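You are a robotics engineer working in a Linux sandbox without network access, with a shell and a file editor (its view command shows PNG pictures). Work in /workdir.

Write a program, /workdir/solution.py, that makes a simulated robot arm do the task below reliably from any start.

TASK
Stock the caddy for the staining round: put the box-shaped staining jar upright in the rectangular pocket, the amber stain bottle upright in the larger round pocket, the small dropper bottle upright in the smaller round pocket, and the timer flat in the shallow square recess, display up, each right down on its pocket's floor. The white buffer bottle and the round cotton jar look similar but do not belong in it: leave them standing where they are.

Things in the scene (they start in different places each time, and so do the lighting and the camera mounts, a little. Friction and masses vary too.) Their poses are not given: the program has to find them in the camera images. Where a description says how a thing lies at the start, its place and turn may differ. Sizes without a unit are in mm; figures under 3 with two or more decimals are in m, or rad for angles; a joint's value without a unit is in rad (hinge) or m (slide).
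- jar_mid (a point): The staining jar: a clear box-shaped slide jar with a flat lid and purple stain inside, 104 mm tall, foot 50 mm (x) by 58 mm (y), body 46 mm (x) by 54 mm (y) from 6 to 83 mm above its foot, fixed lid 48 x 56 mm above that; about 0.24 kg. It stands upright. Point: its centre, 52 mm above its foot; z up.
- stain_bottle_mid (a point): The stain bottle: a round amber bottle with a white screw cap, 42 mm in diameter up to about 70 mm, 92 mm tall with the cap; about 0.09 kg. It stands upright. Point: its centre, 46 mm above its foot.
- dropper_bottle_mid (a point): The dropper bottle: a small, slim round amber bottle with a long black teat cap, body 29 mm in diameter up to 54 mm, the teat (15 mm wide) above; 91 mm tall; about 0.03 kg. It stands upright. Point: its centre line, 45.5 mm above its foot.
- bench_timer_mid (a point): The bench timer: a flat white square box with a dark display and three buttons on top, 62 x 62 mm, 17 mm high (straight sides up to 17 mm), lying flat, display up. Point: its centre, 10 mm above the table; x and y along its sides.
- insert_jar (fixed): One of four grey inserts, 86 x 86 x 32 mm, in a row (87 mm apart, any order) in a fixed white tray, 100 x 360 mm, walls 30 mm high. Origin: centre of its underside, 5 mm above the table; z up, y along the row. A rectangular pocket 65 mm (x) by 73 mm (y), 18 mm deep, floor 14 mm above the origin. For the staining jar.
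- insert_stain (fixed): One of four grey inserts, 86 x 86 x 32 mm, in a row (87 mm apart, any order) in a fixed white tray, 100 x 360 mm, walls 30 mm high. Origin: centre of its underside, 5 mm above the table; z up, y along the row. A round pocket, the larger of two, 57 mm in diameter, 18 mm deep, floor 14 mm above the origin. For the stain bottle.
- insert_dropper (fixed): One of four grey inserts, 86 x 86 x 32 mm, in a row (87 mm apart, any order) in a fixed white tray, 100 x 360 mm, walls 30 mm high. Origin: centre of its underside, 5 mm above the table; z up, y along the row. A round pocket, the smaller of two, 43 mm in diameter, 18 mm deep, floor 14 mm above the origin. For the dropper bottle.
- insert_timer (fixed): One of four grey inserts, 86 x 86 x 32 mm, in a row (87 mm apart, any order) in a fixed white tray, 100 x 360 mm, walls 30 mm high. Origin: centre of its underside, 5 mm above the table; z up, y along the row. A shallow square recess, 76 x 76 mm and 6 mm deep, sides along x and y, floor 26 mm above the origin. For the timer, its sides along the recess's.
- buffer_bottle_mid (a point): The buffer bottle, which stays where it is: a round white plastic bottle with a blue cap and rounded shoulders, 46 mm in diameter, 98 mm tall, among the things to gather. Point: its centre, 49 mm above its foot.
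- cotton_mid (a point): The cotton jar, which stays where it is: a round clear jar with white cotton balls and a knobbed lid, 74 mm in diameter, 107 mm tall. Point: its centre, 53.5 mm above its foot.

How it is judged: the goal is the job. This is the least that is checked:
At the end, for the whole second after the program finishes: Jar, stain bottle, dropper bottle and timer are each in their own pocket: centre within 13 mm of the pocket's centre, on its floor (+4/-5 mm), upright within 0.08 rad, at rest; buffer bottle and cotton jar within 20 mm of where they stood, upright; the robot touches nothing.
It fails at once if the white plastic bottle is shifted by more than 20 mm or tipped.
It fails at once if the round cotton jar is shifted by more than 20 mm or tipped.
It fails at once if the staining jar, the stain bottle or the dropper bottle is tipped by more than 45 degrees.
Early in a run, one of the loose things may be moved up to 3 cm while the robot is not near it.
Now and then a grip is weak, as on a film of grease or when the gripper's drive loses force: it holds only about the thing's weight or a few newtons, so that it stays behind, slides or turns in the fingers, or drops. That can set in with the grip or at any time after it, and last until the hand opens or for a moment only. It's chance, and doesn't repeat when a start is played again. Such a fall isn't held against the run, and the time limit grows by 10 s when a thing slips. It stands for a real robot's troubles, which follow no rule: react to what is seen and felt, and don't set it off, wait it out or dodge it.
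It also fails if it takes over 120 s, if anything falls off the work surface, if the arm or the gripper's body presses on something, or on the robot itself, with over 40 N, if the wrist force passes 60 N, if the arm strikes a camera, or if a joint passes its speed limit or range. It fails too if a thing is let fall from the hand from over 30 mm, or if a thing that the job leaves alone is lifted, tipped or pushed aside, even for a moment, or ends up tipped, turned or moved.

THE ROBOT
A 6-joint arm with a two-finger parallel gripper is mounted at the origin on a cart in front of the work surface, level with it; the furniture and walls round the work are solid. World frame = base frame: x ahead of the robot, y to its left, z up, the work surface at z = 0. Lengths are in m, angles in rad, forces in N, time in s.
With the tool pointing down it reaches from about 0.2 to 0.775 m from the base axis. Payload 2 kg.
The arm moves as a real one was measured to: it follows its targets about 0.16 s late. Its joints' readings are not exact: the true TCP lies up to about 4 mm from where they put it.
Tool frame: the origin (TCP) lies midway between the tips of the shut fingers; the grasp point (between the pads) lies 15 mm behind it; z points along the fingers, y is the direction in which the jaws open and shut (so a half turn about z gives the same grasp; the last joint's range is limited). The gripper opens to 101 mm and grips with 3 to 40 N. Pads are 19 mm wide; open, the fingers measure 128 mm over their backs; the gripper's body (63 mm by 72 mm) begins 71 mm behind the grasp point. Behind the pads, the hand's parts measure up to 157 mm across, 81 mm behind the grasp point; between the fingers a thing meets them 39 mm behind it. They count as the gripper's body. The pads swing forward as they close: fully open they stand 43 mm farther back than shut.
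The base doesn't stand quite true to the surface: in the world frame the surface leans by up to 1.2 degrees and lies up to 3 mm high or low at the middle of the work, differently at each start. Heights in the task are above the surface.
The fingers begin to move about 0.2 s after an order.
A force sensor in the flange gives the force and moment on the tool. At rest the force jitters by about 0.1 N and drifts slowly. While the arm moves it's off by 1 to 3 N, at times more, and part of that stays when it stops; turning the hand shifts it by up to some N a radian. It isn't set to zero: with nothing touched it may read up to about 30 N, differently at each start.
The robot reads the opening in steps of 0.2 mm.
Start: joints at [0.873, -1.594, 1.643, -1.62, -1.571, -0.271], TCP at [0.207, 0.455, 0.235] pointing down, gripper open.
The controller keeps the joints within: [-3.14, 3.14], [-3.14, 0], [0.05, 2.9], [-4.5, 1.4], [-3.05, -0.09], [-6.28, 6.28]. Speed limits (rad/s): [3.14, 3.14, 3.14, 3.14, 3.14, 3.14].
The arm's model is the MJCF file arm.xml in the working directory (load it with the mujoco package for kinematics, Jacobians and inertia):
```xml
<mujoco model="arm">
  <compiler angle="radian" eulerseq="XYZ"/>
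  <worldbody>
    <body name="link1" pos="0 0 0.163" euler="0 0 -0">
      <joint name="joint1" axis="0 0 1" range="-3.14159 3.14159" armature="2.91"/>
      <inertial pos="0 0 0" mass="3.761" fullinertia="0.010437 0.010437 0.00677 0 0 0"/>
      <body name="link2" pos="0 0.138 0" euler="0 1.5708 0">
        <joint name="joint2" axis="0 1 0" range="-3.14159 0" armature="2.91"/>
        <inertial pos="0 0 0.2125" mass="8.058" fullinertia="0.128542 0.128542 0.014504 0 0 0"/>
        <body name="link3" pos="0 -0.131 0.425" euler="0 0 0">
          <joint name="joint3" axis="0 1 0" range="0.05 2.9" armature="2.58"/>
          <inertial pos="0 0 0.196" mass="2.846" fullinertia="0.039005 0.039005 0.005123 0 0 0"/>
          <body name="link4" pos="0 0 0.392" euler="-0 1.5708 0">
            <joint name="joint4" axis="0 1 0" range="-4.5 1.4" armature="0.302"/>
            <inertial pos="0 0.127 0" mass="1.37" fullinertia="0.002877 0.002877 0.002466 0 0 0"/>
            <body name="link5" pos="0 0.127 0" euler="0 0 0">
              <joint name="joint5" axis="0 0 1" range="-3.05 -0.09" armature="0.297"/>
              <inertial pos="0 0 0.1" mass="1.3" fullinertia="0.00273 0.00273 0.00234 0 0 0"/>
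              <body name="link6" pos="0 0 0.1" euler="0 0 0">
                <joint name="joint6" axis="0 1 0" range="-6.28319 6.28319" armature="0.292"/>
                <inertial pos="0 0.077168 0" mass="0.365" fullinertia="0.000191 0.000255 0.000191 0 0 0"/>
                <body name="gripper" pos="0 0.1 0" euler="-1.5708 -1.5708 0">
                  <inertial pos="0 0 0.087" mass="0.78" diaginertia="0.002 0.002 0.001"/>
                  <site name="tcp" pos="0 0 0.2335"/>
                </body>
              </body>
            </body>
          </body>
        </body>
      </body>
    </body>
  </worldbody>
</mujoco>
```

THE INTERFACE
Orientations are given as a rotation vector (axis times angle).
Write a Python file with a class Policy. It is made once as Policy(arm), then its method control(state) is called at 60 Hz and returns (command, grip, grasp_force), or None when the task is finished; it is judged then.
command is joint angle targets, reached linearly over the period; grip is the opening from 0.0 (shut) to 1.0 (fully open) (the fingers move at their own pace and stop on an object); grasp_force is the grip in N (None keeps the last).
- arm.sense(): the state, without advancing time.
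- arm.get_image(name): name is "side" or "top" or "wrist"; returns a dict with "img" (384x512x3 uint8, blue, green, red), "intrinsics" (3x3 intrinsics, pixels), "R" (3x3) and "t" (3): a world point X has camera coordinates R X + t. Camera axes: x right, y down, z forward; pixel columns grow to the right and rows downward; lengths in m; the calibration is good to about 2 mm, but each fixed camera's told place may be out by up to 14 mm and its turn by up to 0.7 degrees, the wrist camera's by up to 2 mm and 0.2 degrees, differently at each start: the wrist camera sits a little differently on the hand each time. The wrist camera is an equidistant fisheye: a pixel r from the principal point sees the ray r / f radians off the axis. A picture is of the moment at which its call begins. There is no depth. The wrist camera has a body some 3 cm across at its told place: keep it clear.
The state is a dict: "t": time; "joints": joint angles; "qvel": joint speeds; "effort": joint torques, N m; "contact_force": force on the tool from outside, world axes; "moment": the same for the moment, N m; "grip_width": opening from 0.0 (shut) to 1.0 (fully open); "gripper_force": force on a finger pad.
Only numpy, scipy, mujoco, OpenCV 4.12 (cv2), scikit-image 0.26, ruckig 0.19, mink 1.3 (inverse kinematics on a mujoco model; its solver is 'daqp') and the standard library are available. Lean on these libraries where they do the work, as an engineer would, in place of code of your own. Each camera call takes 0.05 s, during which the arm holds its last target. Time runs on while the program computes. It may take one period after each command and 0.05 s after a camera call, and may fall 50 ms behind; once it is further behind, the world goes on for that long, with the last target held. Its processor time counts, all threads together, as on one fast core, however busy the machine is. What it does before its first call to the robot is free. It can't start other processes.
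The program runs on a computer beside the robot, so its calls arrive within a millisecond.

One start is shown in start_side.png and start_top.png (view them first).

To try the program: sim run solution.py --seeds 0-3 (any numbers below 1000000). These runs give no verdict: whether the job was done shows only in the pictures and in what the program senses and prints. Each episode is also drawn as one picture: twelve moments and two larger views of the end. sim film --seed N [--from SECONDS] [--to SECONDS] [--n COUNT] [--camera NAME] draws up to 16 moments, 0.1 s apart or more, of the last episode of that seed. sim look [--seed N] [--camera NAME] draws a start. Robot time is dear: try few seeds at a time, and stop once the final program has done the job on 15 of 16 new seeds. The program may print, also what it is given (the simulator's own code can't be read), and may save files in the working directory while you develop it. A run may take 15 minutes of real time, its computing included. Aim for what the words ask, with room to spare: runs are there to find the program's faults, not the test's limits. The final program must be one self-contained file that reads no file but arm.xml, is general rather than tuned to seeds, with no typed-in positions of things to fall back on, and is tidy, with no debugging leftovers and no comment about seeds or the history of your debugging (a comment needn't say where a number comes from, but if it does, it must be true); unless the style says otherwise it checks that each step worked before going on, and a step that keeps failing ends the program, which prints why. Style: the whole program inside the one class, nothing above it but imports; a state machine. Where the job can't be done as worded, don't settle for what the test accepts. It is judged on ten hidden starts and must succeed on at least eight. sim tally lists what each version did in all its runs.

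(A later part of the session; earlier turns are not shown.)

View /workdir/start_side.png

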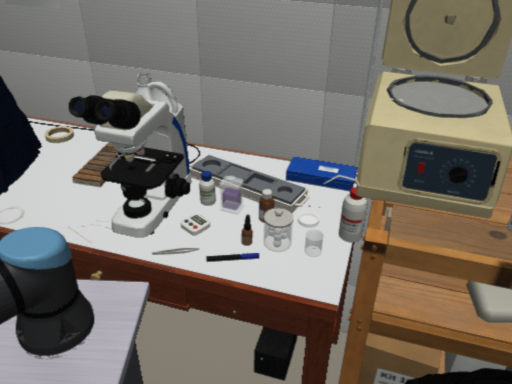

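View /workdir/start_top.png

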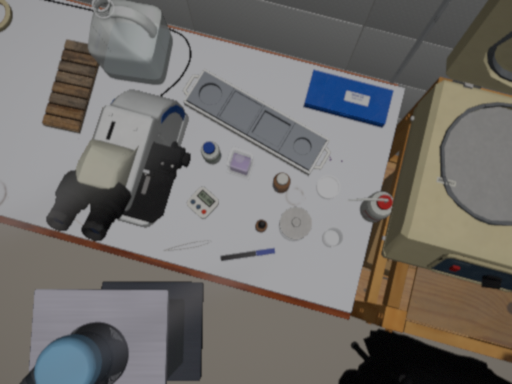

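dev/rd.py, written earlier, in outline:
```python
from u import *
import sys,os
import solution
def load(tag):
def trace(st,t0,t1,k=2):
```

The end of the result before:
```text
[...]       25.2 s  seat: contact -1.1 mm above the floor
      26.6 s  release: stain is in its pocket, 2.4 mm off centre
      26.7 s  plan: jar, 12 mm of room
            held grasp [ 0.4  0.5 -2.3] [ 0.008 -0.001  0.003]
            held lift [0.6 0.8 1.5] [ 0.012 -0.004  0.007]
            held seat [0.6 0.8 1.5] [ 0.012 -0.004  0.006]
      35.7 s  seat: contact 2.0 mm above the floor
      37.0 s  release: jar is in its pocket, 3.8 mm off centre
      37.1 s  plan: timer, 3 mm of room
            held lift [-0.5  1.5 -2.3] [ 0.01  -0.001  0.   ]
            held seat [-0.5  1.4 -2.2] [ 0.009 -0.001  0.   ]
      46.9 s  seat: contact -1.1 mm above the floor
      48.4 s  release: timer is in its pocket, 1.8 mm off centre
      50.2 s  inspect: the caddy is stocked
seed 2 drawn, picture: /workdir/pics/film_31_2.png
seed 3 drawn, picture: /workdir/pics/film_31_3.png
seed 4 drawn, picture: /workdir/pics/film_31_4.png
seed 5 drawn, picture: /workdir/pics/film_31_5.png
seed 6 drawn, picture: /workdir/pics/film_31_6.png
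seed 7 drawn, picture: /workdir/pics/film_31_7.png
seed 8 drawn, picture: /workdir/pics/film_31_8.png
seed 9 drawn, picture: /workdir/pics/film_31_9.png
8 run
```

```bash
cd /workdir/dev; python -c "
from rd import *
st,p=load('7c87'); montage(p,lambda t,s:s in('approach',) and t>18 and t<31,k=2,cols=2)
for a in p:
  if a[1]=='approach': print(a[0],{n:T[:3,3].round(3) for n,T in a[5].items()})
st,p=load('b21f'); trace(st,28,30,4); print(st[-1][2], p[-1][5]['stain'])
"
```

View /workdir/pics/m.png

```text
9.1667 {'timer': array([ 0.366, -0.34 ,  0.003]), 'jar': array([ 0.392, -0.257,  0.002]), 'stain': array([ 0.405, -0.419,  0.003]), 'dropper': array([ 0.482, -0.342,  0.002]), 'buffer': array([ 0.517, -0.281,  0.002]), 'cotton': array([ 0.324, -0.447,  0.004])}
18.8833 {'timer': array([ 0.366, -0.34 ,  0.003]), 'jar': array([ 0.392, -0.257,  0.002]), 'stain': array([ 0.405, -0.419,  0.003]), 'dropper': array([ 0.602, -0.339,  0.021]), 'buffer': array([ 0.517, -0.282,  0.002]), 'cotton': array([ 0.326, -0.447,  0.004])}
19.65 {'timer': array([ 0.366, -0.34 ,  0.003]), 'jar': array([ 0.383, -0.241,  0.002]), 'stain': array([ 0.405, -0.419,  0.003]), 'dropper': array([ 0.602, -0.339,  0.021]), 'buffer': array([ 0.516, -0.282,  0.002]), 'cotton': array([ 0.323, -0.446,  0.004])}
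29.5 {'timer': array([ 0.366, -0.34 ,  0.003]), 'jar': array([ 0.383, -0.241,  0.002]), 'stain': array([ 0.502, -0.482,  0.022]), 'dropper': array([ 0.602, -0.339,  0.021]), 'buffer': array([ 0.516, -0.282,  0.002]), 'cotton': array([ 0.324, -0.446,  0.004])}
30.1417 {'timer': array([ 0.366, -0.34 ,  0.003]), 'jar': array([ 0.384, -0.212,  0.001]), 'stain': array([ 0.502, -0.482,  0.022]), 'dropper': array([ 0.602, -0.339,  0.021]), 'buffer': array([ 0.516, -0.282,  0.002]), 'cotton': array([ 0.326, -0.446,  0.004])}
30.9417 {'timer': array([ 0.366, -0.34 ,  0.003]), 'jar': array([ 0.384, -0.241,  0.002]), 'stain': array([ 0.502, -0.482,  0.022]), 'dropper': array([ 0.602, -0.339,  0.021]), 'buffer': array([ 0.516, -0.282,  0.002]), 'cotton': array([ 0.326, -0.446,  0.004])}
31.575 {'timer': array([ 0.366, -0.339,  0.003]), 'jar': array([ 0.384, -0.212,  0.001]), 'stain': array([ 0.502, -0.482,  0.022]), 'dropper': array([ 0.602, -0.339,  0.021]), 'buffer': array([ 0.516, -0.281,  0.002]), 'cotton': array([ 0.326, -0.446,  0.004])}
32.425 {'timer': array([ 0.366, -0.34 ,  0.003]), 'jar': array([ 0.384, -0.241,  0.002]), 'stain': array([ 0.502, -0.482,  0.022]), 'dropper': array([ 0.602, -0.339,  0.021]), 'buffer': array([ 0.516, -0.281,  0.002]), 'cotton': array([ 0.326, -0.446,  0.004])}
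33.0417 {'timer': array([ 0.366, -0.339,  0.003]), 'jar': array([ 0.384, -0.212,  0.001]), 'stain': array([ 0.502, -0.482,  0.022]), 'dropper': array([ 0.602, -0.339,  0.021]), 'buffer': array([ 0.516, -0.282,  0.002]), 'cotton': array([ 0.326, -0.446,  0.004])}
28.01 release  [ 648.  -268.6  143.5] cmd z 145.0 [ 5.5 -8.8 -0.9] [-0.59 -0.34 -0.22] w 64.6 gf 0.0
28.07 release  [ 647.9 -268.6  144.4] cmd z 145.0 [ 5.3 -8.6 -1. ] [-0.6  -0.33 -0.21] w 64.6 gf 0.0
28.14 plan     [ 647.9 -268.5  144.7] cmd z 145.0 [ 5.2 -8.4 -1.4] [-0.6  -0.33 -0.21] w 64.6 gf 0.0
28.35 approach [ 647.8 -268.5  145. ] cmd z 145.0 [ 5.4 -8.5 -1.5] [-0.6  -0.34 -0.22] w 64.6 gf 0.0
28.42 approach [ 647.8 -268.6  145. ] cmd z 145.0 [ 5.4 -8.5 -1.4] [-0.6  -0.35 -0.22] w 64.6 gf 0.0
28.48 approach [ 647.3 -268.7  145. ] cmd z 145.0 [ 5.6 -8.5 -1.4] [-0.58 -0.39 -0.21] w 64.6 gf 0.0
28.55 approach [ 645.4 -269.1  144.9] cmd z 145.0 [ 5.9 -8.4 -1.6] [-0.57 -0.44 -0.23] w 59.5 gf 0.0
28.62 approach [ 641.4 -270.1  144.9] cmd z 145.0 [ 5.4 -8.8 -1.4] [-0.56 -0.44 -0.24] w 58.1 gf 0.0
28.68 approach [ 635.  -271.8  144.9] cmd z 145.0 [ 5.2 -9.1 -1.4] [-0.57 -0.44 -0.25] w 58.1 gf 0.0
28.75 approach [ 626.  -274.1  144.9] cmd z 145.0 [ 5.2 -8.9 -1.2] [-0.6  -0.45 -0.29] w 58.1 gf 0.0
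28.82 approach [ 614.5 -277.2  145. ] cmd z 145.0 [ 5.  -9.3 -0.5] [-0.63 -0.43 -0.32] w 58.1 gf 0.0
28.88 approach [ 601.3 -280.7  145. ] cmd z 145.0 [  6.1 -10.2  -2.3] [-0.67 -0.37 -0.35] w 58.1 gf 0.0
28.95 approach [ 587.1 -284.4  145.1] cmd z 145.0 [  5.5 -11.1  -2.1] [-0.74 -0.36 -0.4 ] w 58.1 gf 0.0
29.02 approach [ 572.5 -288.2  145.2] cmd z 145.0 [  5.8 -10.2  -1.7] [-0.75 -0.33 -0.43] w 58.1 gf 0.0
29.08 approach [ 557.7 -292.   145.2] cmd z 145.0 [  4.9 -11.3  -3.6] [-0.77 -0.3  -0.44] w 58.1 gf 0.0
29.15 approach [ 542.8 -295.8  145.2] cmd z 145.0 [  4.3 -11.9  -1.5] [-0.79 -0.3  -0.49] w 58.1 gf 0.0
29.22 approach [ 527.9 -299.7  145.2] cmd z 145.0 [  5.4 -11.6  -1.4] [-0.82 -0.26 -0.51] w 58.1 gf 0.0
29.28 approach [ 513.  -303.5  145.2] cmd z 145.0 [  4.4 -11.8  -2.1] [-0.84 -0.23 -0.54] w 58.1 gf 0.0
29.35 approach [ 498.1 -307.3  145.3] cmd z 145.0 [  3.1 -12.3  -1.8] [-0.87 -0.15 -0.54] w 58.1 gf 0.0
29.42 approach [ 483.1 -311.1  145.3] cmd z 145.0 [  3.8 -13.4  -2.2] [-0.88 -0.14 -0.55] w 58.1 gf 0.0
29.48 approach [ 468.2 -314.9  145.3] cmd z 145.0 [  2.8 -12.2  -0.9] [-0.88 -0.11 -0.57] w 58.1 gf 0.0
[ 0.457  -0.3178  0.1453 -2.1171  0.0603] [[ 0.9996 -0.0289 -0.0001  0.3329]
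 [ 0.0289  0.9996 -0.     -0.3488]
 [ 0.0001  0.      1.     -0.0028]
 [ 0.      0.      0.      1.    ]]
```

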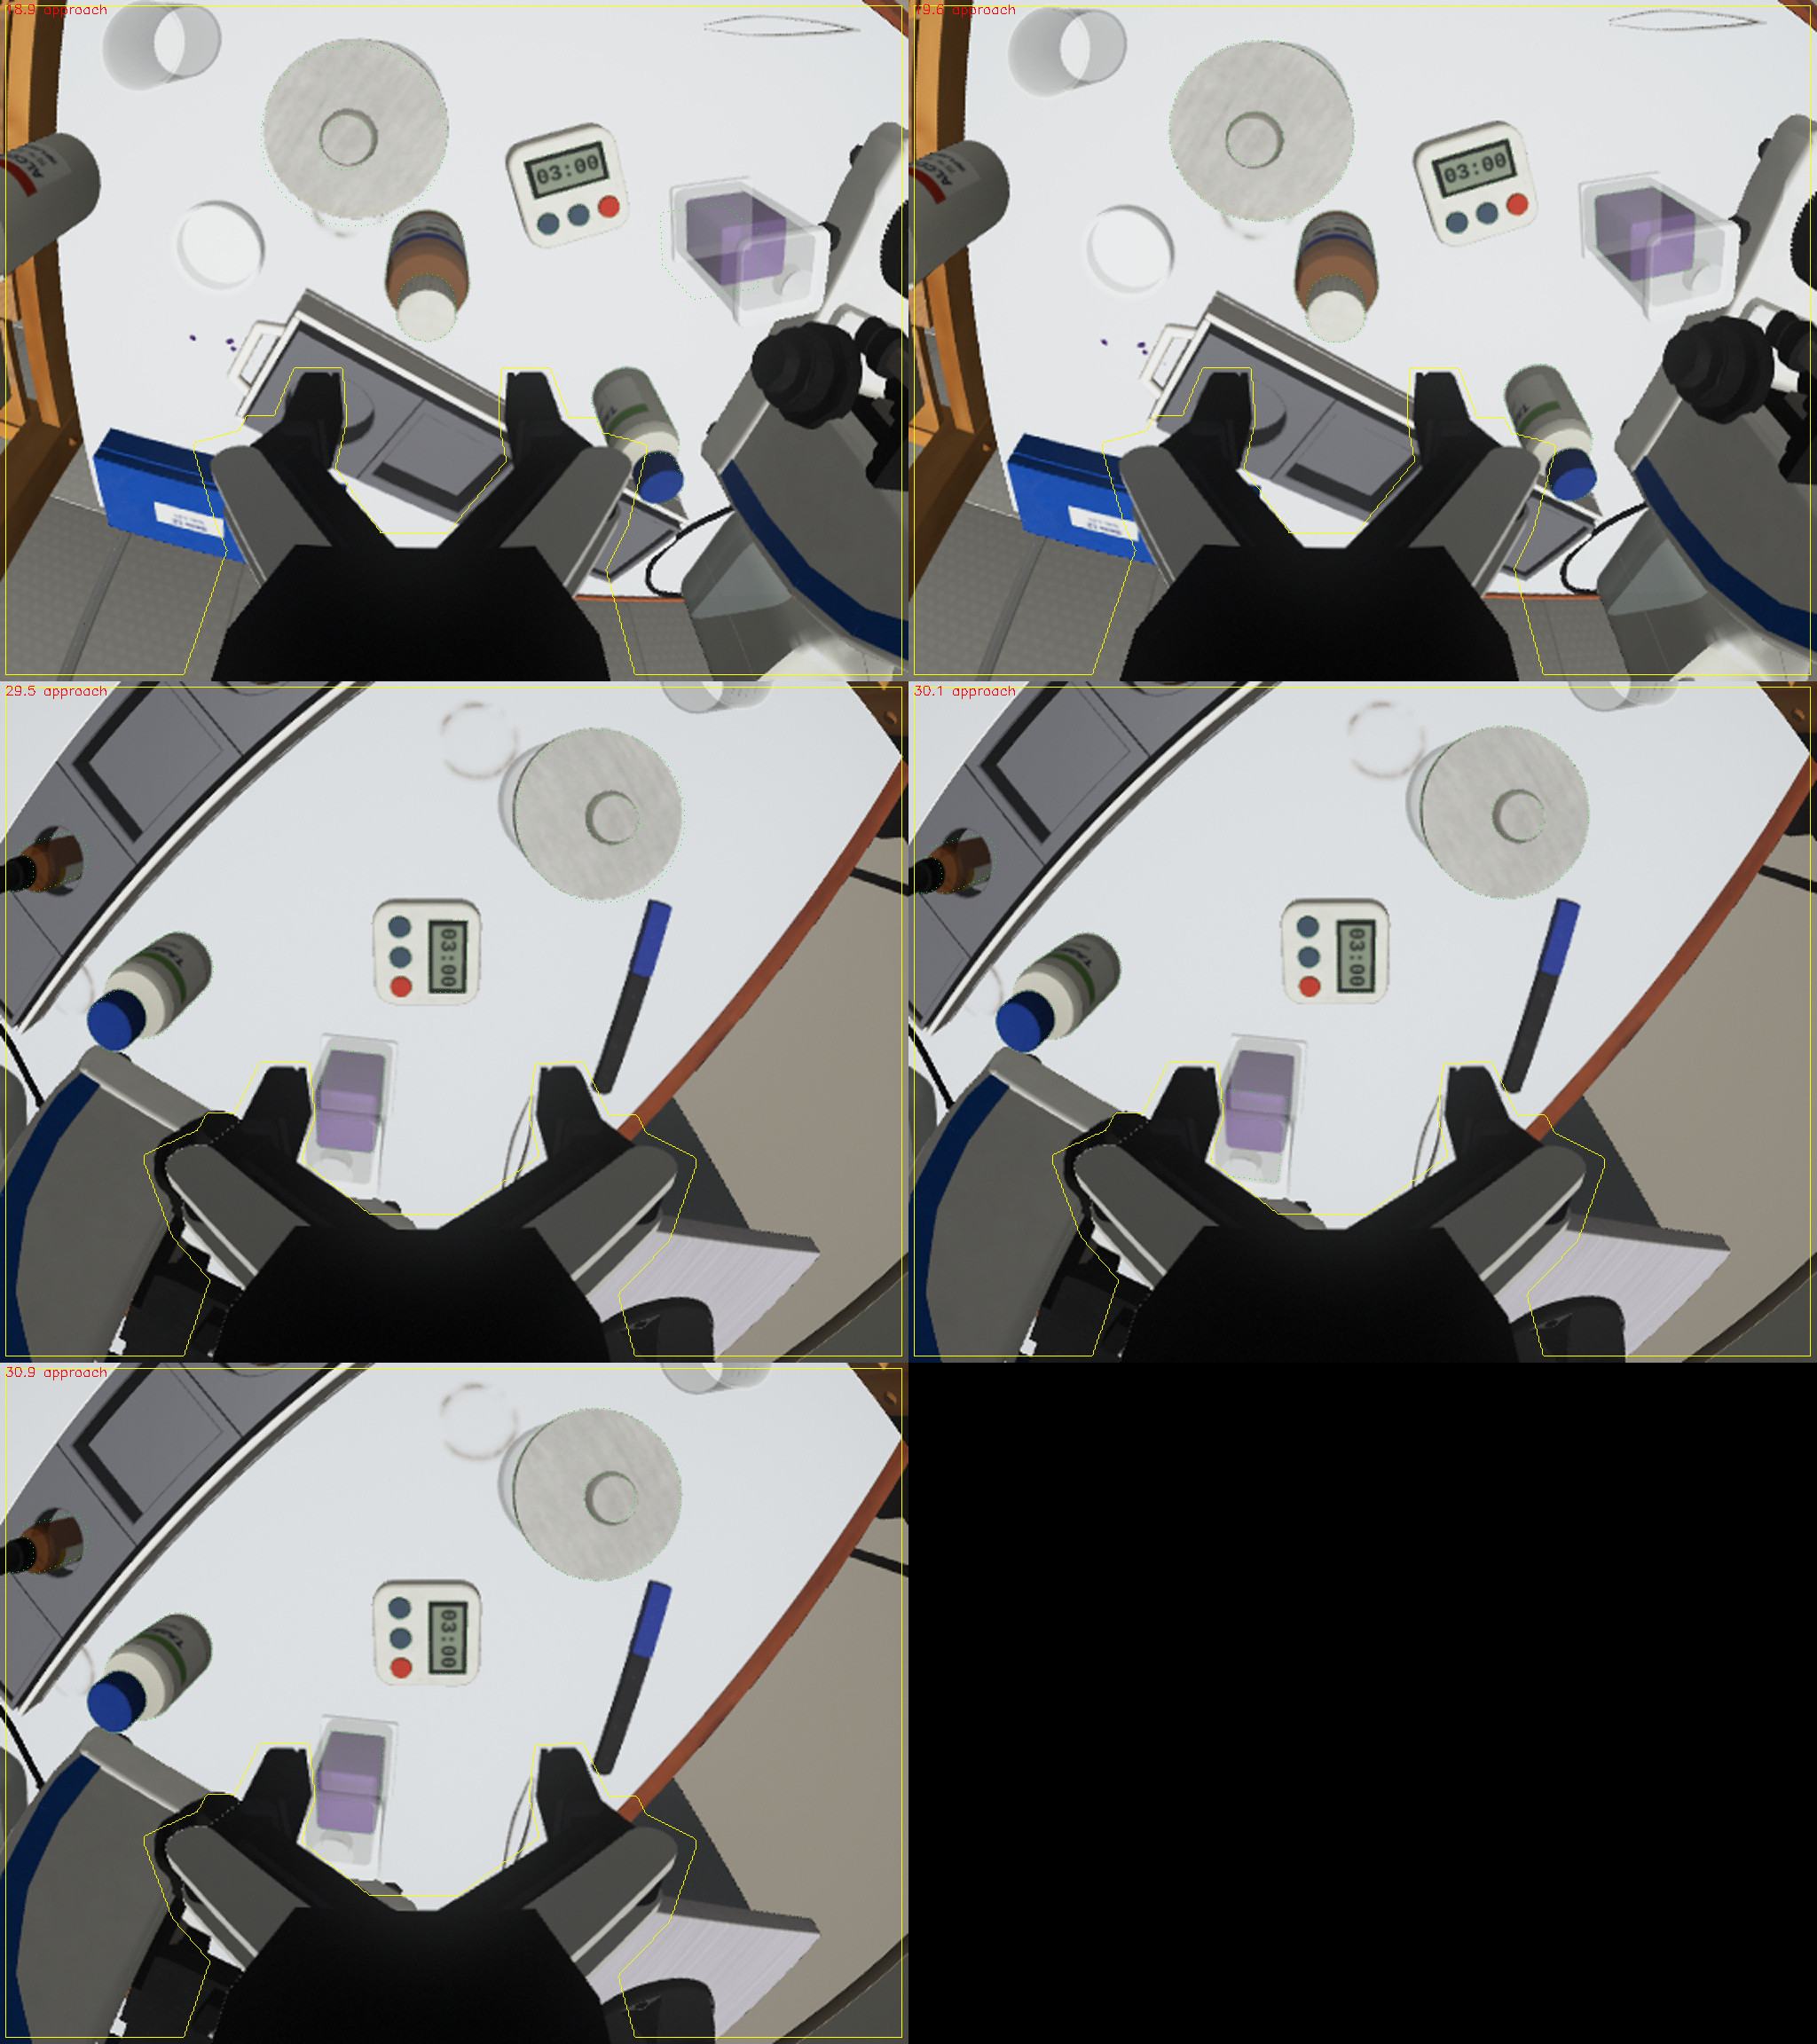

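```bash
cd /workdir/dev; python -c "
from rd import *
import glob
st,p=load('7c87')
a=[a for a in p if 29<a[0]<30][0]
t,state,shot,tool,op,things,job,tray,slots,table=a
P=solution.Policy(None); P.things,P.tray,P.slots,P.table=things,tray,slots,table; v=P._make_view(shot,tool,op)
f=P._fit
def g(*a,**k):
    r=f(*a,**k); print(a[1][:2,3],round(P._yaw(a[1]),2),P._likeness('jar',a[1][None],[v])[1],'->',r[0][:2,3],round(P._yaw(r[0]),2),r[1],P._likeness('jar',r[0][None],[v])[1]); return r
P._fit=g; P._locate('jar',[v],near=things['jar']); g(P.parts['jar'],things['jar'],[v],(.01,.01,.0003,.004,.004,.3))
cv2.imwrite('pics/m.png',cv2.resize(np.hstack([np.uint8(255*v.colours[c]) for c in('purple','amber','black')]),None,fx=1.3,fy=1.3))
for f in glob.glob('data/r_*'):
    st,p=load(f[7:11]); o=[]
    for n in P.POCKETS:
        G=[s[0]['gripper_force'] for s in st if s[1] in('lift','carry','seat') and s[4]==n]
        if G: o.append('%s %.1f-%.1f'%(n,min(G),max(G)))
    print(f,o)
"
```

View /workdir/pics/m.png

```text
[ 0.3942 -0.2063] -0.26 [1.] -> [ 0.3926 -0.208 ] -0.17 0.25806451612903225 [0.8944]
[ 0.3982 -0.2223] -1.05 [0.9597] -> [ 0.4005 -0.2255] -0.98 0.15151515151515152 [0.9477]
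[ 0.4022 -0.2303] 0.26 [0.952] -> [ 0.404  -0.2355] 0.28 0.2631578947368421 [0.8342]
[ 0.3982 -0.2343] -1.31 [0.9441] -> [ 0.398  -0.2336] -1.35 0.28205128205128205 [0.9416]
[ 0.3822 -0.2103] 0.0 [0.9258] -> [ 0.3793 -0.2092] 0.17 0.5510204081632653 [0.9258]
[ 0.3822 -0.2103] -1.31 [0.9129] -> [ 0.3839 -0.2122] -1.37 0.625 [0.9129]
[ 0.3832 -0.2413] 0.22 [0.8923] -> [ 0.3837 -0.2409] 0.23 1.0 [0.9285]
data/r_b869.pkl ['timer 26.6-27.4', 'jar 32.2-34.9', 'stain 22.3-23.7', 'dropper 15.7-16.1']
data/r_ec18.pkl ['timer 24.7-27.6', 'jar 33.7-36.6', 'stain 22.8-23.6', 'dropper 15.7-16.2']
data/r_f1c3.pkl []
data/r_1d2d.pkl ['timer 24.3-27.3', 'jar 34.3-36.3', 'stain 23.0-23.7', 'dropper 13.3-16.2']
data/r_b21f.pkl ['timer 27.5-28.4', 'jar 36.1-36.5']
data/r_2f62.pkl []
data/r_7c87.pkl ['stain 23.5-23.8', 'dropper 15.7-16.1']
data/r_4c90.pkl ['timer 25.4-27.6', 'jar 34.4-34.8', 'stain 21.9-23.7', 'dropper 15.5-16.2']
data/r_22d8.pkl ['timer 26.0-27.5', 'jar 35.5-36.6', 'stain 22.4-23.7', 'dropper 15.3-16.2']
data/r_376d.pkl ['timer 6.6-27.0', 'jar 22.7-40.2', 'stain 22.4-23.9', 'dropper 16.0-16.2']
data/r_1364.pkl ['timer 26.4-27.5', 'jar 33.7-34.9', 'stain 22.2-23.7', 'dropper 15.4-16.2']
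data/r_6c1b.pkl ['timer 3.4-35.6', 'jar 17.1-43.5', 'stain 23.4-24.2', 'dropper 15.5-16.1']
```

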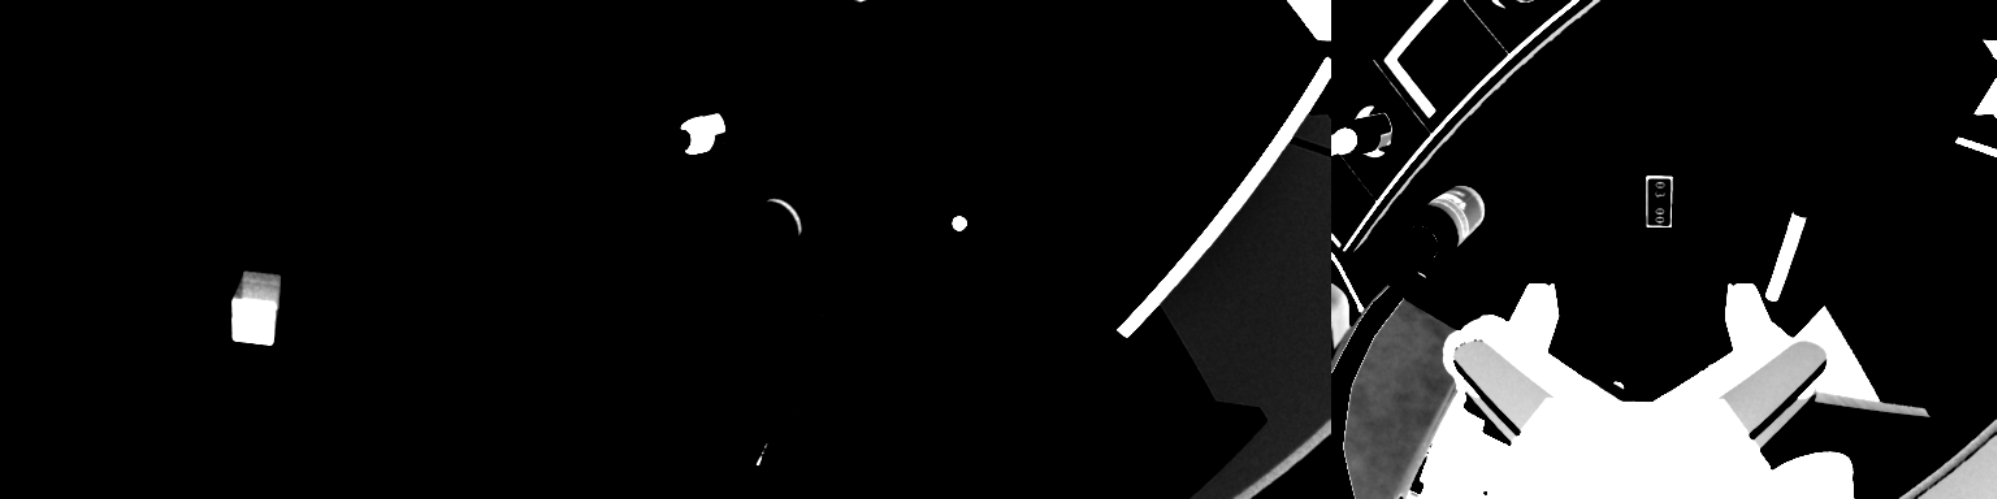

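```bash
cd /workdir/dev; python -c "
from rd import *
for tag in('6c1b','376d'):
  st,p=load(tag)
  for n in('timer','jar'):
    G=[(s[0]['gripper_force'],s[0]['t']) for s in st if s[1] in('lift','carry','seat') and s[4]==n]; t=min(G)[1]
    print(tag,n); trace(st,t-.3,t+.4,2)
"
```

```text
6c1b timer
13.04 carry    [ 505.6 -263.9   62.4] cmd z 62.5 [-1.1 -0.5 -1.4] [-0.26 -0.28  0.02] w 61.1 gf 27.2
13.07 carry    [ 505.6 -263.9   62.4] cmd z 62.5 [-0.9 -0.3 -0.7] [-0.26 -0.29  0.01] w 61.1 gf 27.2
13.11 carry    [ 505.5 -264.    62.4] cmd z 62.5 [-1.  -0.4 -0.7] [-0.25 -0.29  0.02] w 61.1 gf 27.2
13.14 carry    [ 505.5 -264.1   62.4] cmd z 62.5 [-0.8  0.1 -1.1] [-0.24 -0.29  0.01] w 61.1 gf 27.2
13.18 carry    [ 505.5 -264.3   62.4] cmd z 62.5 [-0.8 -0.  -1.1] [-0.21 -0.3   0.01] w 61.1 gf 27.2
13.21 carry    [ 505.6 -264.6   62.4] cmd z 62.5 [-0.4  0.  -1.1] [-0.21 -0.29  0.  ] w 61.1 gf 27.2
13.24 carry    [ 505.6 -265.3   62.4] cmd z 62.5 [-0.7 -0.1 -1. ] [-0.2  -0.28  0.01] w 61.1 gf 27.3
13.28 carry    [ 505.5 -266.3   62.4] cmd z 62.5 [-1.2 -0.7 -1.2] [-0.21 -0.29  0.02] w 61.7 gf 12.0
13.31 carry    [ 505.5 -267.7   62.4] cmd z 62.5 [-1.  -0.8 -0.9] [-0.19 -0.28  0.01] w 61.9 gf 5.3
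13.34 carry    [ 505.5 -269.4   62.4] cmd z 62.5 [-0.4 -0.6 -1.1] [-0.21 -0.27  0.03] w 61.9 gf 3.4
13.38 carry    [ 505.5 -271.5   62.4] cmd z 62.5 [-1.2 -0.3 -1.1] [-0.22 -0.28  0.01] w 60.7 gf 34.7
13.41 carry    [ 505.5 -274.1   62.4] cmd z 62.5 [-2.  -0.5 -0.8] [-0.23 -0.24  0.02] w 60.7 gf 34.7
13.44 carry    [ 505.4 -277.    62.4] cmd z 62.5 [-1.9 -0.3 -0.8] [-0.24 -0.24  0.02] w 60.7 gf 34.7
13.47 carry    [ 505.4 -280.3   62.4] cmd z 62.5 [-2.8 -0.7 -0.8] [-0.28 -0.21  0.04] w 60.7 gf 34.7
13.51 carry    [ 505.3 -284.    62.4] cmd z 62.5 [-1.8  0.2 -1.2] [-0.31 -0.19  0.06] w 60.7 gf 34.7
13.54 carry    [ 505.2 -287.9   62.4] cmd z 62.5 [-2.3 -0.6 -0.8] [-0.35 -0.16  0.08] w 60.7 gf 34.7
13.57 carry    [ 505.2 -292.    62.4] cmd z 62.5 [-2.3 -1.2 -1. ] [-0.37 -0.13  0.09] w 60.7 gf 34.7
13.61 carry    [ 505.1 -296.3   62.3] cmd z 62.5 [-2.1 -0.8 -1. ] [-0.39 -0.12  0.09] w 60.7 gf 34.7
13.64 carry    [ 505.  -300.7   62.3] cmd z 62.5 [-1.8 -1.6 -0.9] [-0.4  -0.09  0.11] w 60.7 gf 34.7
13.68 carry    [ 504.9 -305.1   62.3] cmd z 62.5 [-2.4 -2.3 -0.6] [-0.42 -0.04  0.12] w 60.7 gf 34.7
13.71 carry    [ 504.8 -309.5   62.3] cmd z 62.5 [-3.5 -1.9 -1.2] [-0.43 -0.03  0.13] w 60.7 gf 34.7
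13.74 carry    [ 504.7 -314.    62.3] cmd z 62.5 [-2.6 -2.  -0.5] [-0.45 -0.    0.14] w 60.7 gf 34.7
6c1b jar
41.06 lift     [ 316.5 -354.9   65.1] cmd z 65.6 [-5.1 -2.2  6.2] [0.09 0.29 0.18] w 46.8 gf 33.0
41.09 lift     [ 316.5 -354.9   65.1] cmd z 67.2 [-5.  -2.5  4.4] [-0.07  0.2   0.18] w 46.8 gf 32.9
41.12 lift     [ 316.4 -354.9   65.2] cmd z 70.0 [-4.9 -2.9  0.7] [-0.27  0.11  0.18] w 46.8 gf 33.7
41.16 lift     [ 316.3 -354.7   65.3] cmd z 73.8 [-5.  -3.  -2.1] [-0.08  0.19  0.19] w 46.8 gf 34.5
41.19 lift     [ 316.2 -354.5   66. ] cmd z 78.3 [-4.9 -2.  -2.5] [-0.05  0.18  0.19] w 46.8 gf 34.5
41.23 lift     [ 316.2 -354.3   67.3] cmd z 83.2 [-4.6 -3.  -2.3] [-0.07  0.18  0.18] w 46.8 gf 34.5
41.26 lift     [ 316.1 -354.3   69.5] cmd z 88.2 [-4.5 -2.9 -2.7] [-0.09  0.17  0.19] w 46.8 gf 34.5
41.29 lift     [ 316.2 -354.3   72.4] cmd z 93.2 [-4.5 -2.4 -2.6] [-0.09  0.18  0.2 ] w 46.8 gf 34.5
41.33 lift     [ 316.2 -354.4   75.9] cmd z 98.2 [-4.6 -2.2 -2.3] [-0.08  0.11  0.18] w 47.2 gf 21.7
41.36 lift     [ 316.2 -354.4   80. ] cmd z 103.2 [-4.7 -2.3 -1.2] [-0.05  0.35  0.18] w 47.2 gf 17.1
41.39 lift     [ 316.2 -354.5   84.3] cmd z 108.2 [-4.8 -2.5 -1.8] [-0.05  0.21  0.19] w 46.6 gf 43.5
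41.42 lift     [ 316.3 -354.6   88.9] cmd z 112.8 [-4.8 -3.  -1.1] [-0.09  0.16  0.18] w 46.6 gf 43.5
41.46 lift     [ 316.3 -354.6   93.6] cmd z 116.7 [-4.5 -2.5 -1.5] [-0.09  0.16  0.18] w 46.6 gf 43.5
41.49 lift     [ 316.3 -354.7   98.4] cmd z 119.6 [-4.9 -3.  -2.7] [-0.09  0.17  0.18] w 46.6 gf 43.5
41.52 lift     [ 316.4 -354.7  103.1] cmd z 121.4 [-4.7 -2.6 -1.6] [-0.08  0.17  0.19] w 46.6 gf 43.5
41.56 lift     [ 316.4 -354.8  107.4] cmd z 122.2 [-5.1 -2.5 -0.8] [-0.1   0.18  0.2 ] w 46.6 gf 43.5
41.59 lift     [ 316.4 -354.8  111.3] cmd z 122.5 [-4.7 -2.6 -0.8] [-0.1   0.17  0.2 ] w 46.6 gf 43.5
41.62 lift     [ 316.4 -354.8  114.6] cmd z 122.5 [-4.2 -2.6 -1.3] [-0.1   0.16  0.19] w 46.6 gf 43.5
41.66 lift     [ 316.4 -354.8  117. ] cmd z 122.5 [-4.6 -3.6 -0.9] [-0.1   0.16  0.19] w 46.6 gf 43.5
41.69 lift     [ 316.4 -354.8  118.8] cmd z 122.5 [-4.6 -2.5 -0.4] [-0.08  0.16  0.18] w 46.6 gf 43.5
41.73 lift     [ 316.4 -354.8  120. ] cmd z 122.5 [-4.4 -2.2 -1. ] [-0.09  0.17  0.18] w 46.6 gf 43.5
41.76 lift     [ 316.4 -354.7  120.8] cmd z 122.5 [-4.3 -2.5 -0.9] [-0.08  0.16  0.18] w 46.6 gf 43.5
376d timer
41.04 grasp    [ 311.  -355.3   -1.5] cmd z -1.7 [-10.   -1.1   2.9] [0.42 0.26 0.16] w 61.3 gf 24.9
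41.12 lift     [ 311.  -355.3   -1.5] cmd z -1.7 [-8.8 -2.6 -0.8] [-0.18  0.01  0.11] w 61.3 gf 27.0
41.16 lift     [ 311.  -355.2   -1.6] cmd z -1.3 [-8.9 -2.7 -3.4] [-0.45 -0.13  0.1 ] w 61.7 gf 10.2
41.19 lift     [ 311.  -355.2   -1.6] cmd z -0.1 [-8.8 -2.5 -2.9] [-0.43 -0.11  0.09] w 61.9 gf 7.7
41.23 lift     [ 310.9 -355.2   -1.6] cmd z 2.0 [-8.8 -2.8 -4. ] [-0.44 -0.08  0.11] w 61.9 gf 7.2
41.26 lift     [ 310.9 -355.1   -1.4] cmd z 5.3 [-9.3 -2.4 -4.5] [-0.46 -0.06  0.12] w 61.9 gf 6.9
41.29 lift     [ 310.9 -355.    -0.9] cmd z 9.5 [-8.8 -2.2 -4.7] [-0.46 -0.09  0.11] w 61.9 gf 6.7
41.33 lift     [ 310.8 -355.     0.2] cmd z 14.3 [-9.2 -2.2 -5.4] [-0.46 -0.1   0.12] w 61.9 gf 6.6
41.36 lift     [ 310.8 -354.9    2. ] cmd z 19.3 [-8.9 -2.1 -5.7] [-0.47 -0.09  0.12] w 61.9 gf 6.6
41.39 lift     [ 310.8 -354.9    4.6] cmd z 24.3 [-9.1 -1.8 -5.6] [-0.46 -0.08  0.11] w 61.9 gf 6.6
41.42 lift     [ 310.8 -354.9    7.8] cmd z 29.3 [-9.1 -1.2 -5.5] [-0.45 -0.09  0.11] w 61.9 gf 6.6
41.46 lift     [ 310.8 -355.    11.6] cmd z 34.3 [-9.7 -1.6 -4.8] [-0.46 -0.09  0.11] w 61.9 gf 6.6
41.49 lift     [ 310.9 -355.    15.8] cmd z 39.3 [-9.3 -2.3 -5. ] [-0.45 -0.09  0.11] w 61.9 gf 6.6
41.52 lift     [ 310.9 -355.1   20.3] cmd z 44.2 [-8.8 -2.1 -5. ] [-0.45 -0.09  0.12] w 61.9 gf 6.6
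41.56 lift     [ 310.9 -355.2   25. ] cmd z 48.8 [-8.9 -1.9 -4.5] [-0.45 -0.08  0.11] w 61.9 gf 6.6
41.59 lift     [ 311.  -355.2   29.7] cmd z 52.7 [-9.1 -2.9 -4.3] [-0.44 -0.09  0.12] w 61.9 gf 6.6
41.62 lift     [ 311.  -355.2   34.5] cmd z 55.5 [-9.5 -1.9 -5.3] [-0.44 -0.08  0.11] w 61.9 gf 6.6
41.66 lift     [ 311.  -355.3   39.2] cmd z 57.2 [-9.2 -2.1 -4.5] [-0.44 -0.08  0.12] w 61.9 gf 6.6
41.69 lift     [ 311.  -355.4   43.6] cmd z 58.0 [-8.6 -2.7 -4.5] [-0.42 -0.09  0.11] w 61.9 gf 6.6
41.73 lift     [ 311.  -355.4   47.4] cmd z 58.2 [-9.5 -2.4 -4.6] [-0.42 -0.08  0.12] w 61.9 gf 6.6
376d jar
31.05 lift     [ 397.2 -290.5  180.7] cmd z 198.6 [-9.   0.6 -6.5] [-0.06  0.03  0.07] w 46.8 gf 34.6
31.08 lift     [ 397.2 -290.6  185.1] cmd z 199.4 [-9.2 -0.2 -4.9] [-0.06  0.02  0.05] w 46.8 gf 34.6
31.12 lift     [ 397.2 -290.6  188.9] cmd z 199.5 [-9.3 -0.1 -5.4] [-0.06  0.02  0.06] w 46.8 gf 34.6
31.15 lift     [ 397.2 -290.6  192. ] cmd z 199.5 [-9.5 -0.2 -5.4] [-0.06  0.01  0.07] w 46.8 gf 34.6
31.18 lift     [ 397.2 -290.6  194.4] cmd z 199.5 [-9.9  0.5 -5.5] [-0.06  0.02  0.06] w 46.8 gf 34.6
31.22 lift     [ 397.2 -290.6  196. ] cmd z 199.5 [-9.5  0.7 -6.1] [-0.06  0.03  0.07] w 46.8 gf 34.6
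31.25 lift     [ 397.2 -290.5  197.2] cmd z 199.5 [-9.5  0.3 -6.1] [-0.06  0.03  0.07] w 46.8 gf 34.6
31.28 lift     [ 397.1 -290.5  197.9] cmd z 199.5 [-9.3  0.7 -6.2] [-0.05  0.02  0.07] w 47.0 gf 25.9
31.32 lift     [ 397.1 -290.4  198.4] cmd z 199.5 [-9.3  0.6 -6.1] [-0.07  0.    0.07] w 47.2 gf 24.0
31.35 lift     [ 397.1 -290.4  198.7] cmd z 199.5 [-9.7  0.3 -5.9] [-0.07 -0.02  0.07] w 47.2 gf 22.7
31.38 lift     [ 397.  -290.4  198.9] cmd z 199.5 [-9.7  0.3 -6.6] [-0.03  0.07  0.07] w 46.6 gf 40.0
31.42 carry    [ 397.  -290.4  199.1] cmd z 199.5 [-9.8  0.  -6.6] [-0.07  0.03  0.07] w 46.6 gf 40.0
31.50 carry    [ 397.  -290.4  199.2] cmd z 199.5 [-9.7  0.4 -6.3] [-0.07  0.02  0.07] w 46.6 gf 40.0
31.53 carry    [ 397.  -290.4  199.3] cmd z 199.5 [-9.6  0.5 -6.3] [-0.05  0.03  0.07] w 46.6 gf 40.0
31.57 carry    [ 397.1 -290.3  199.3] cmd z 199.5 [-10.2  -0.   -6.4] [-0.06  0.04  0.06] w 46.6 gf 40.0
31.60 carry    [ 397.2 -290.3  199.3] cmd z 199.5 [-10.2   0.2  -6.3] [-0.06  0.07  0.07] w 46.6 gf 40.0
31.63 carry    [ 397.6 -290.3  199.3] cmd z 199.5 [-10.    0.5  -6.6] [-0.07  0.12  0.06] w 46.6 gf 40.0
31.67 carry    [ 398.4 -290.2  199.3] cmd z 199.5 [-10.2   1.1  -6.6] [-0.07  0.17  0.07] w 46.6 gf 40.0
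31.70 carry    [ 399.9 -290.1  199.3] cmd z 199.5 [-10.6   0.3  -6.6] [-0.07  0.22  0.06] w 46.6 gf 40.0
31.73 carry    [ 402.2 -289.9  199.4] cmd z 199.5 [-11.    0.4  -6.4] [-0.08  0.23  0.06] w 46.6 gf 40.0
```

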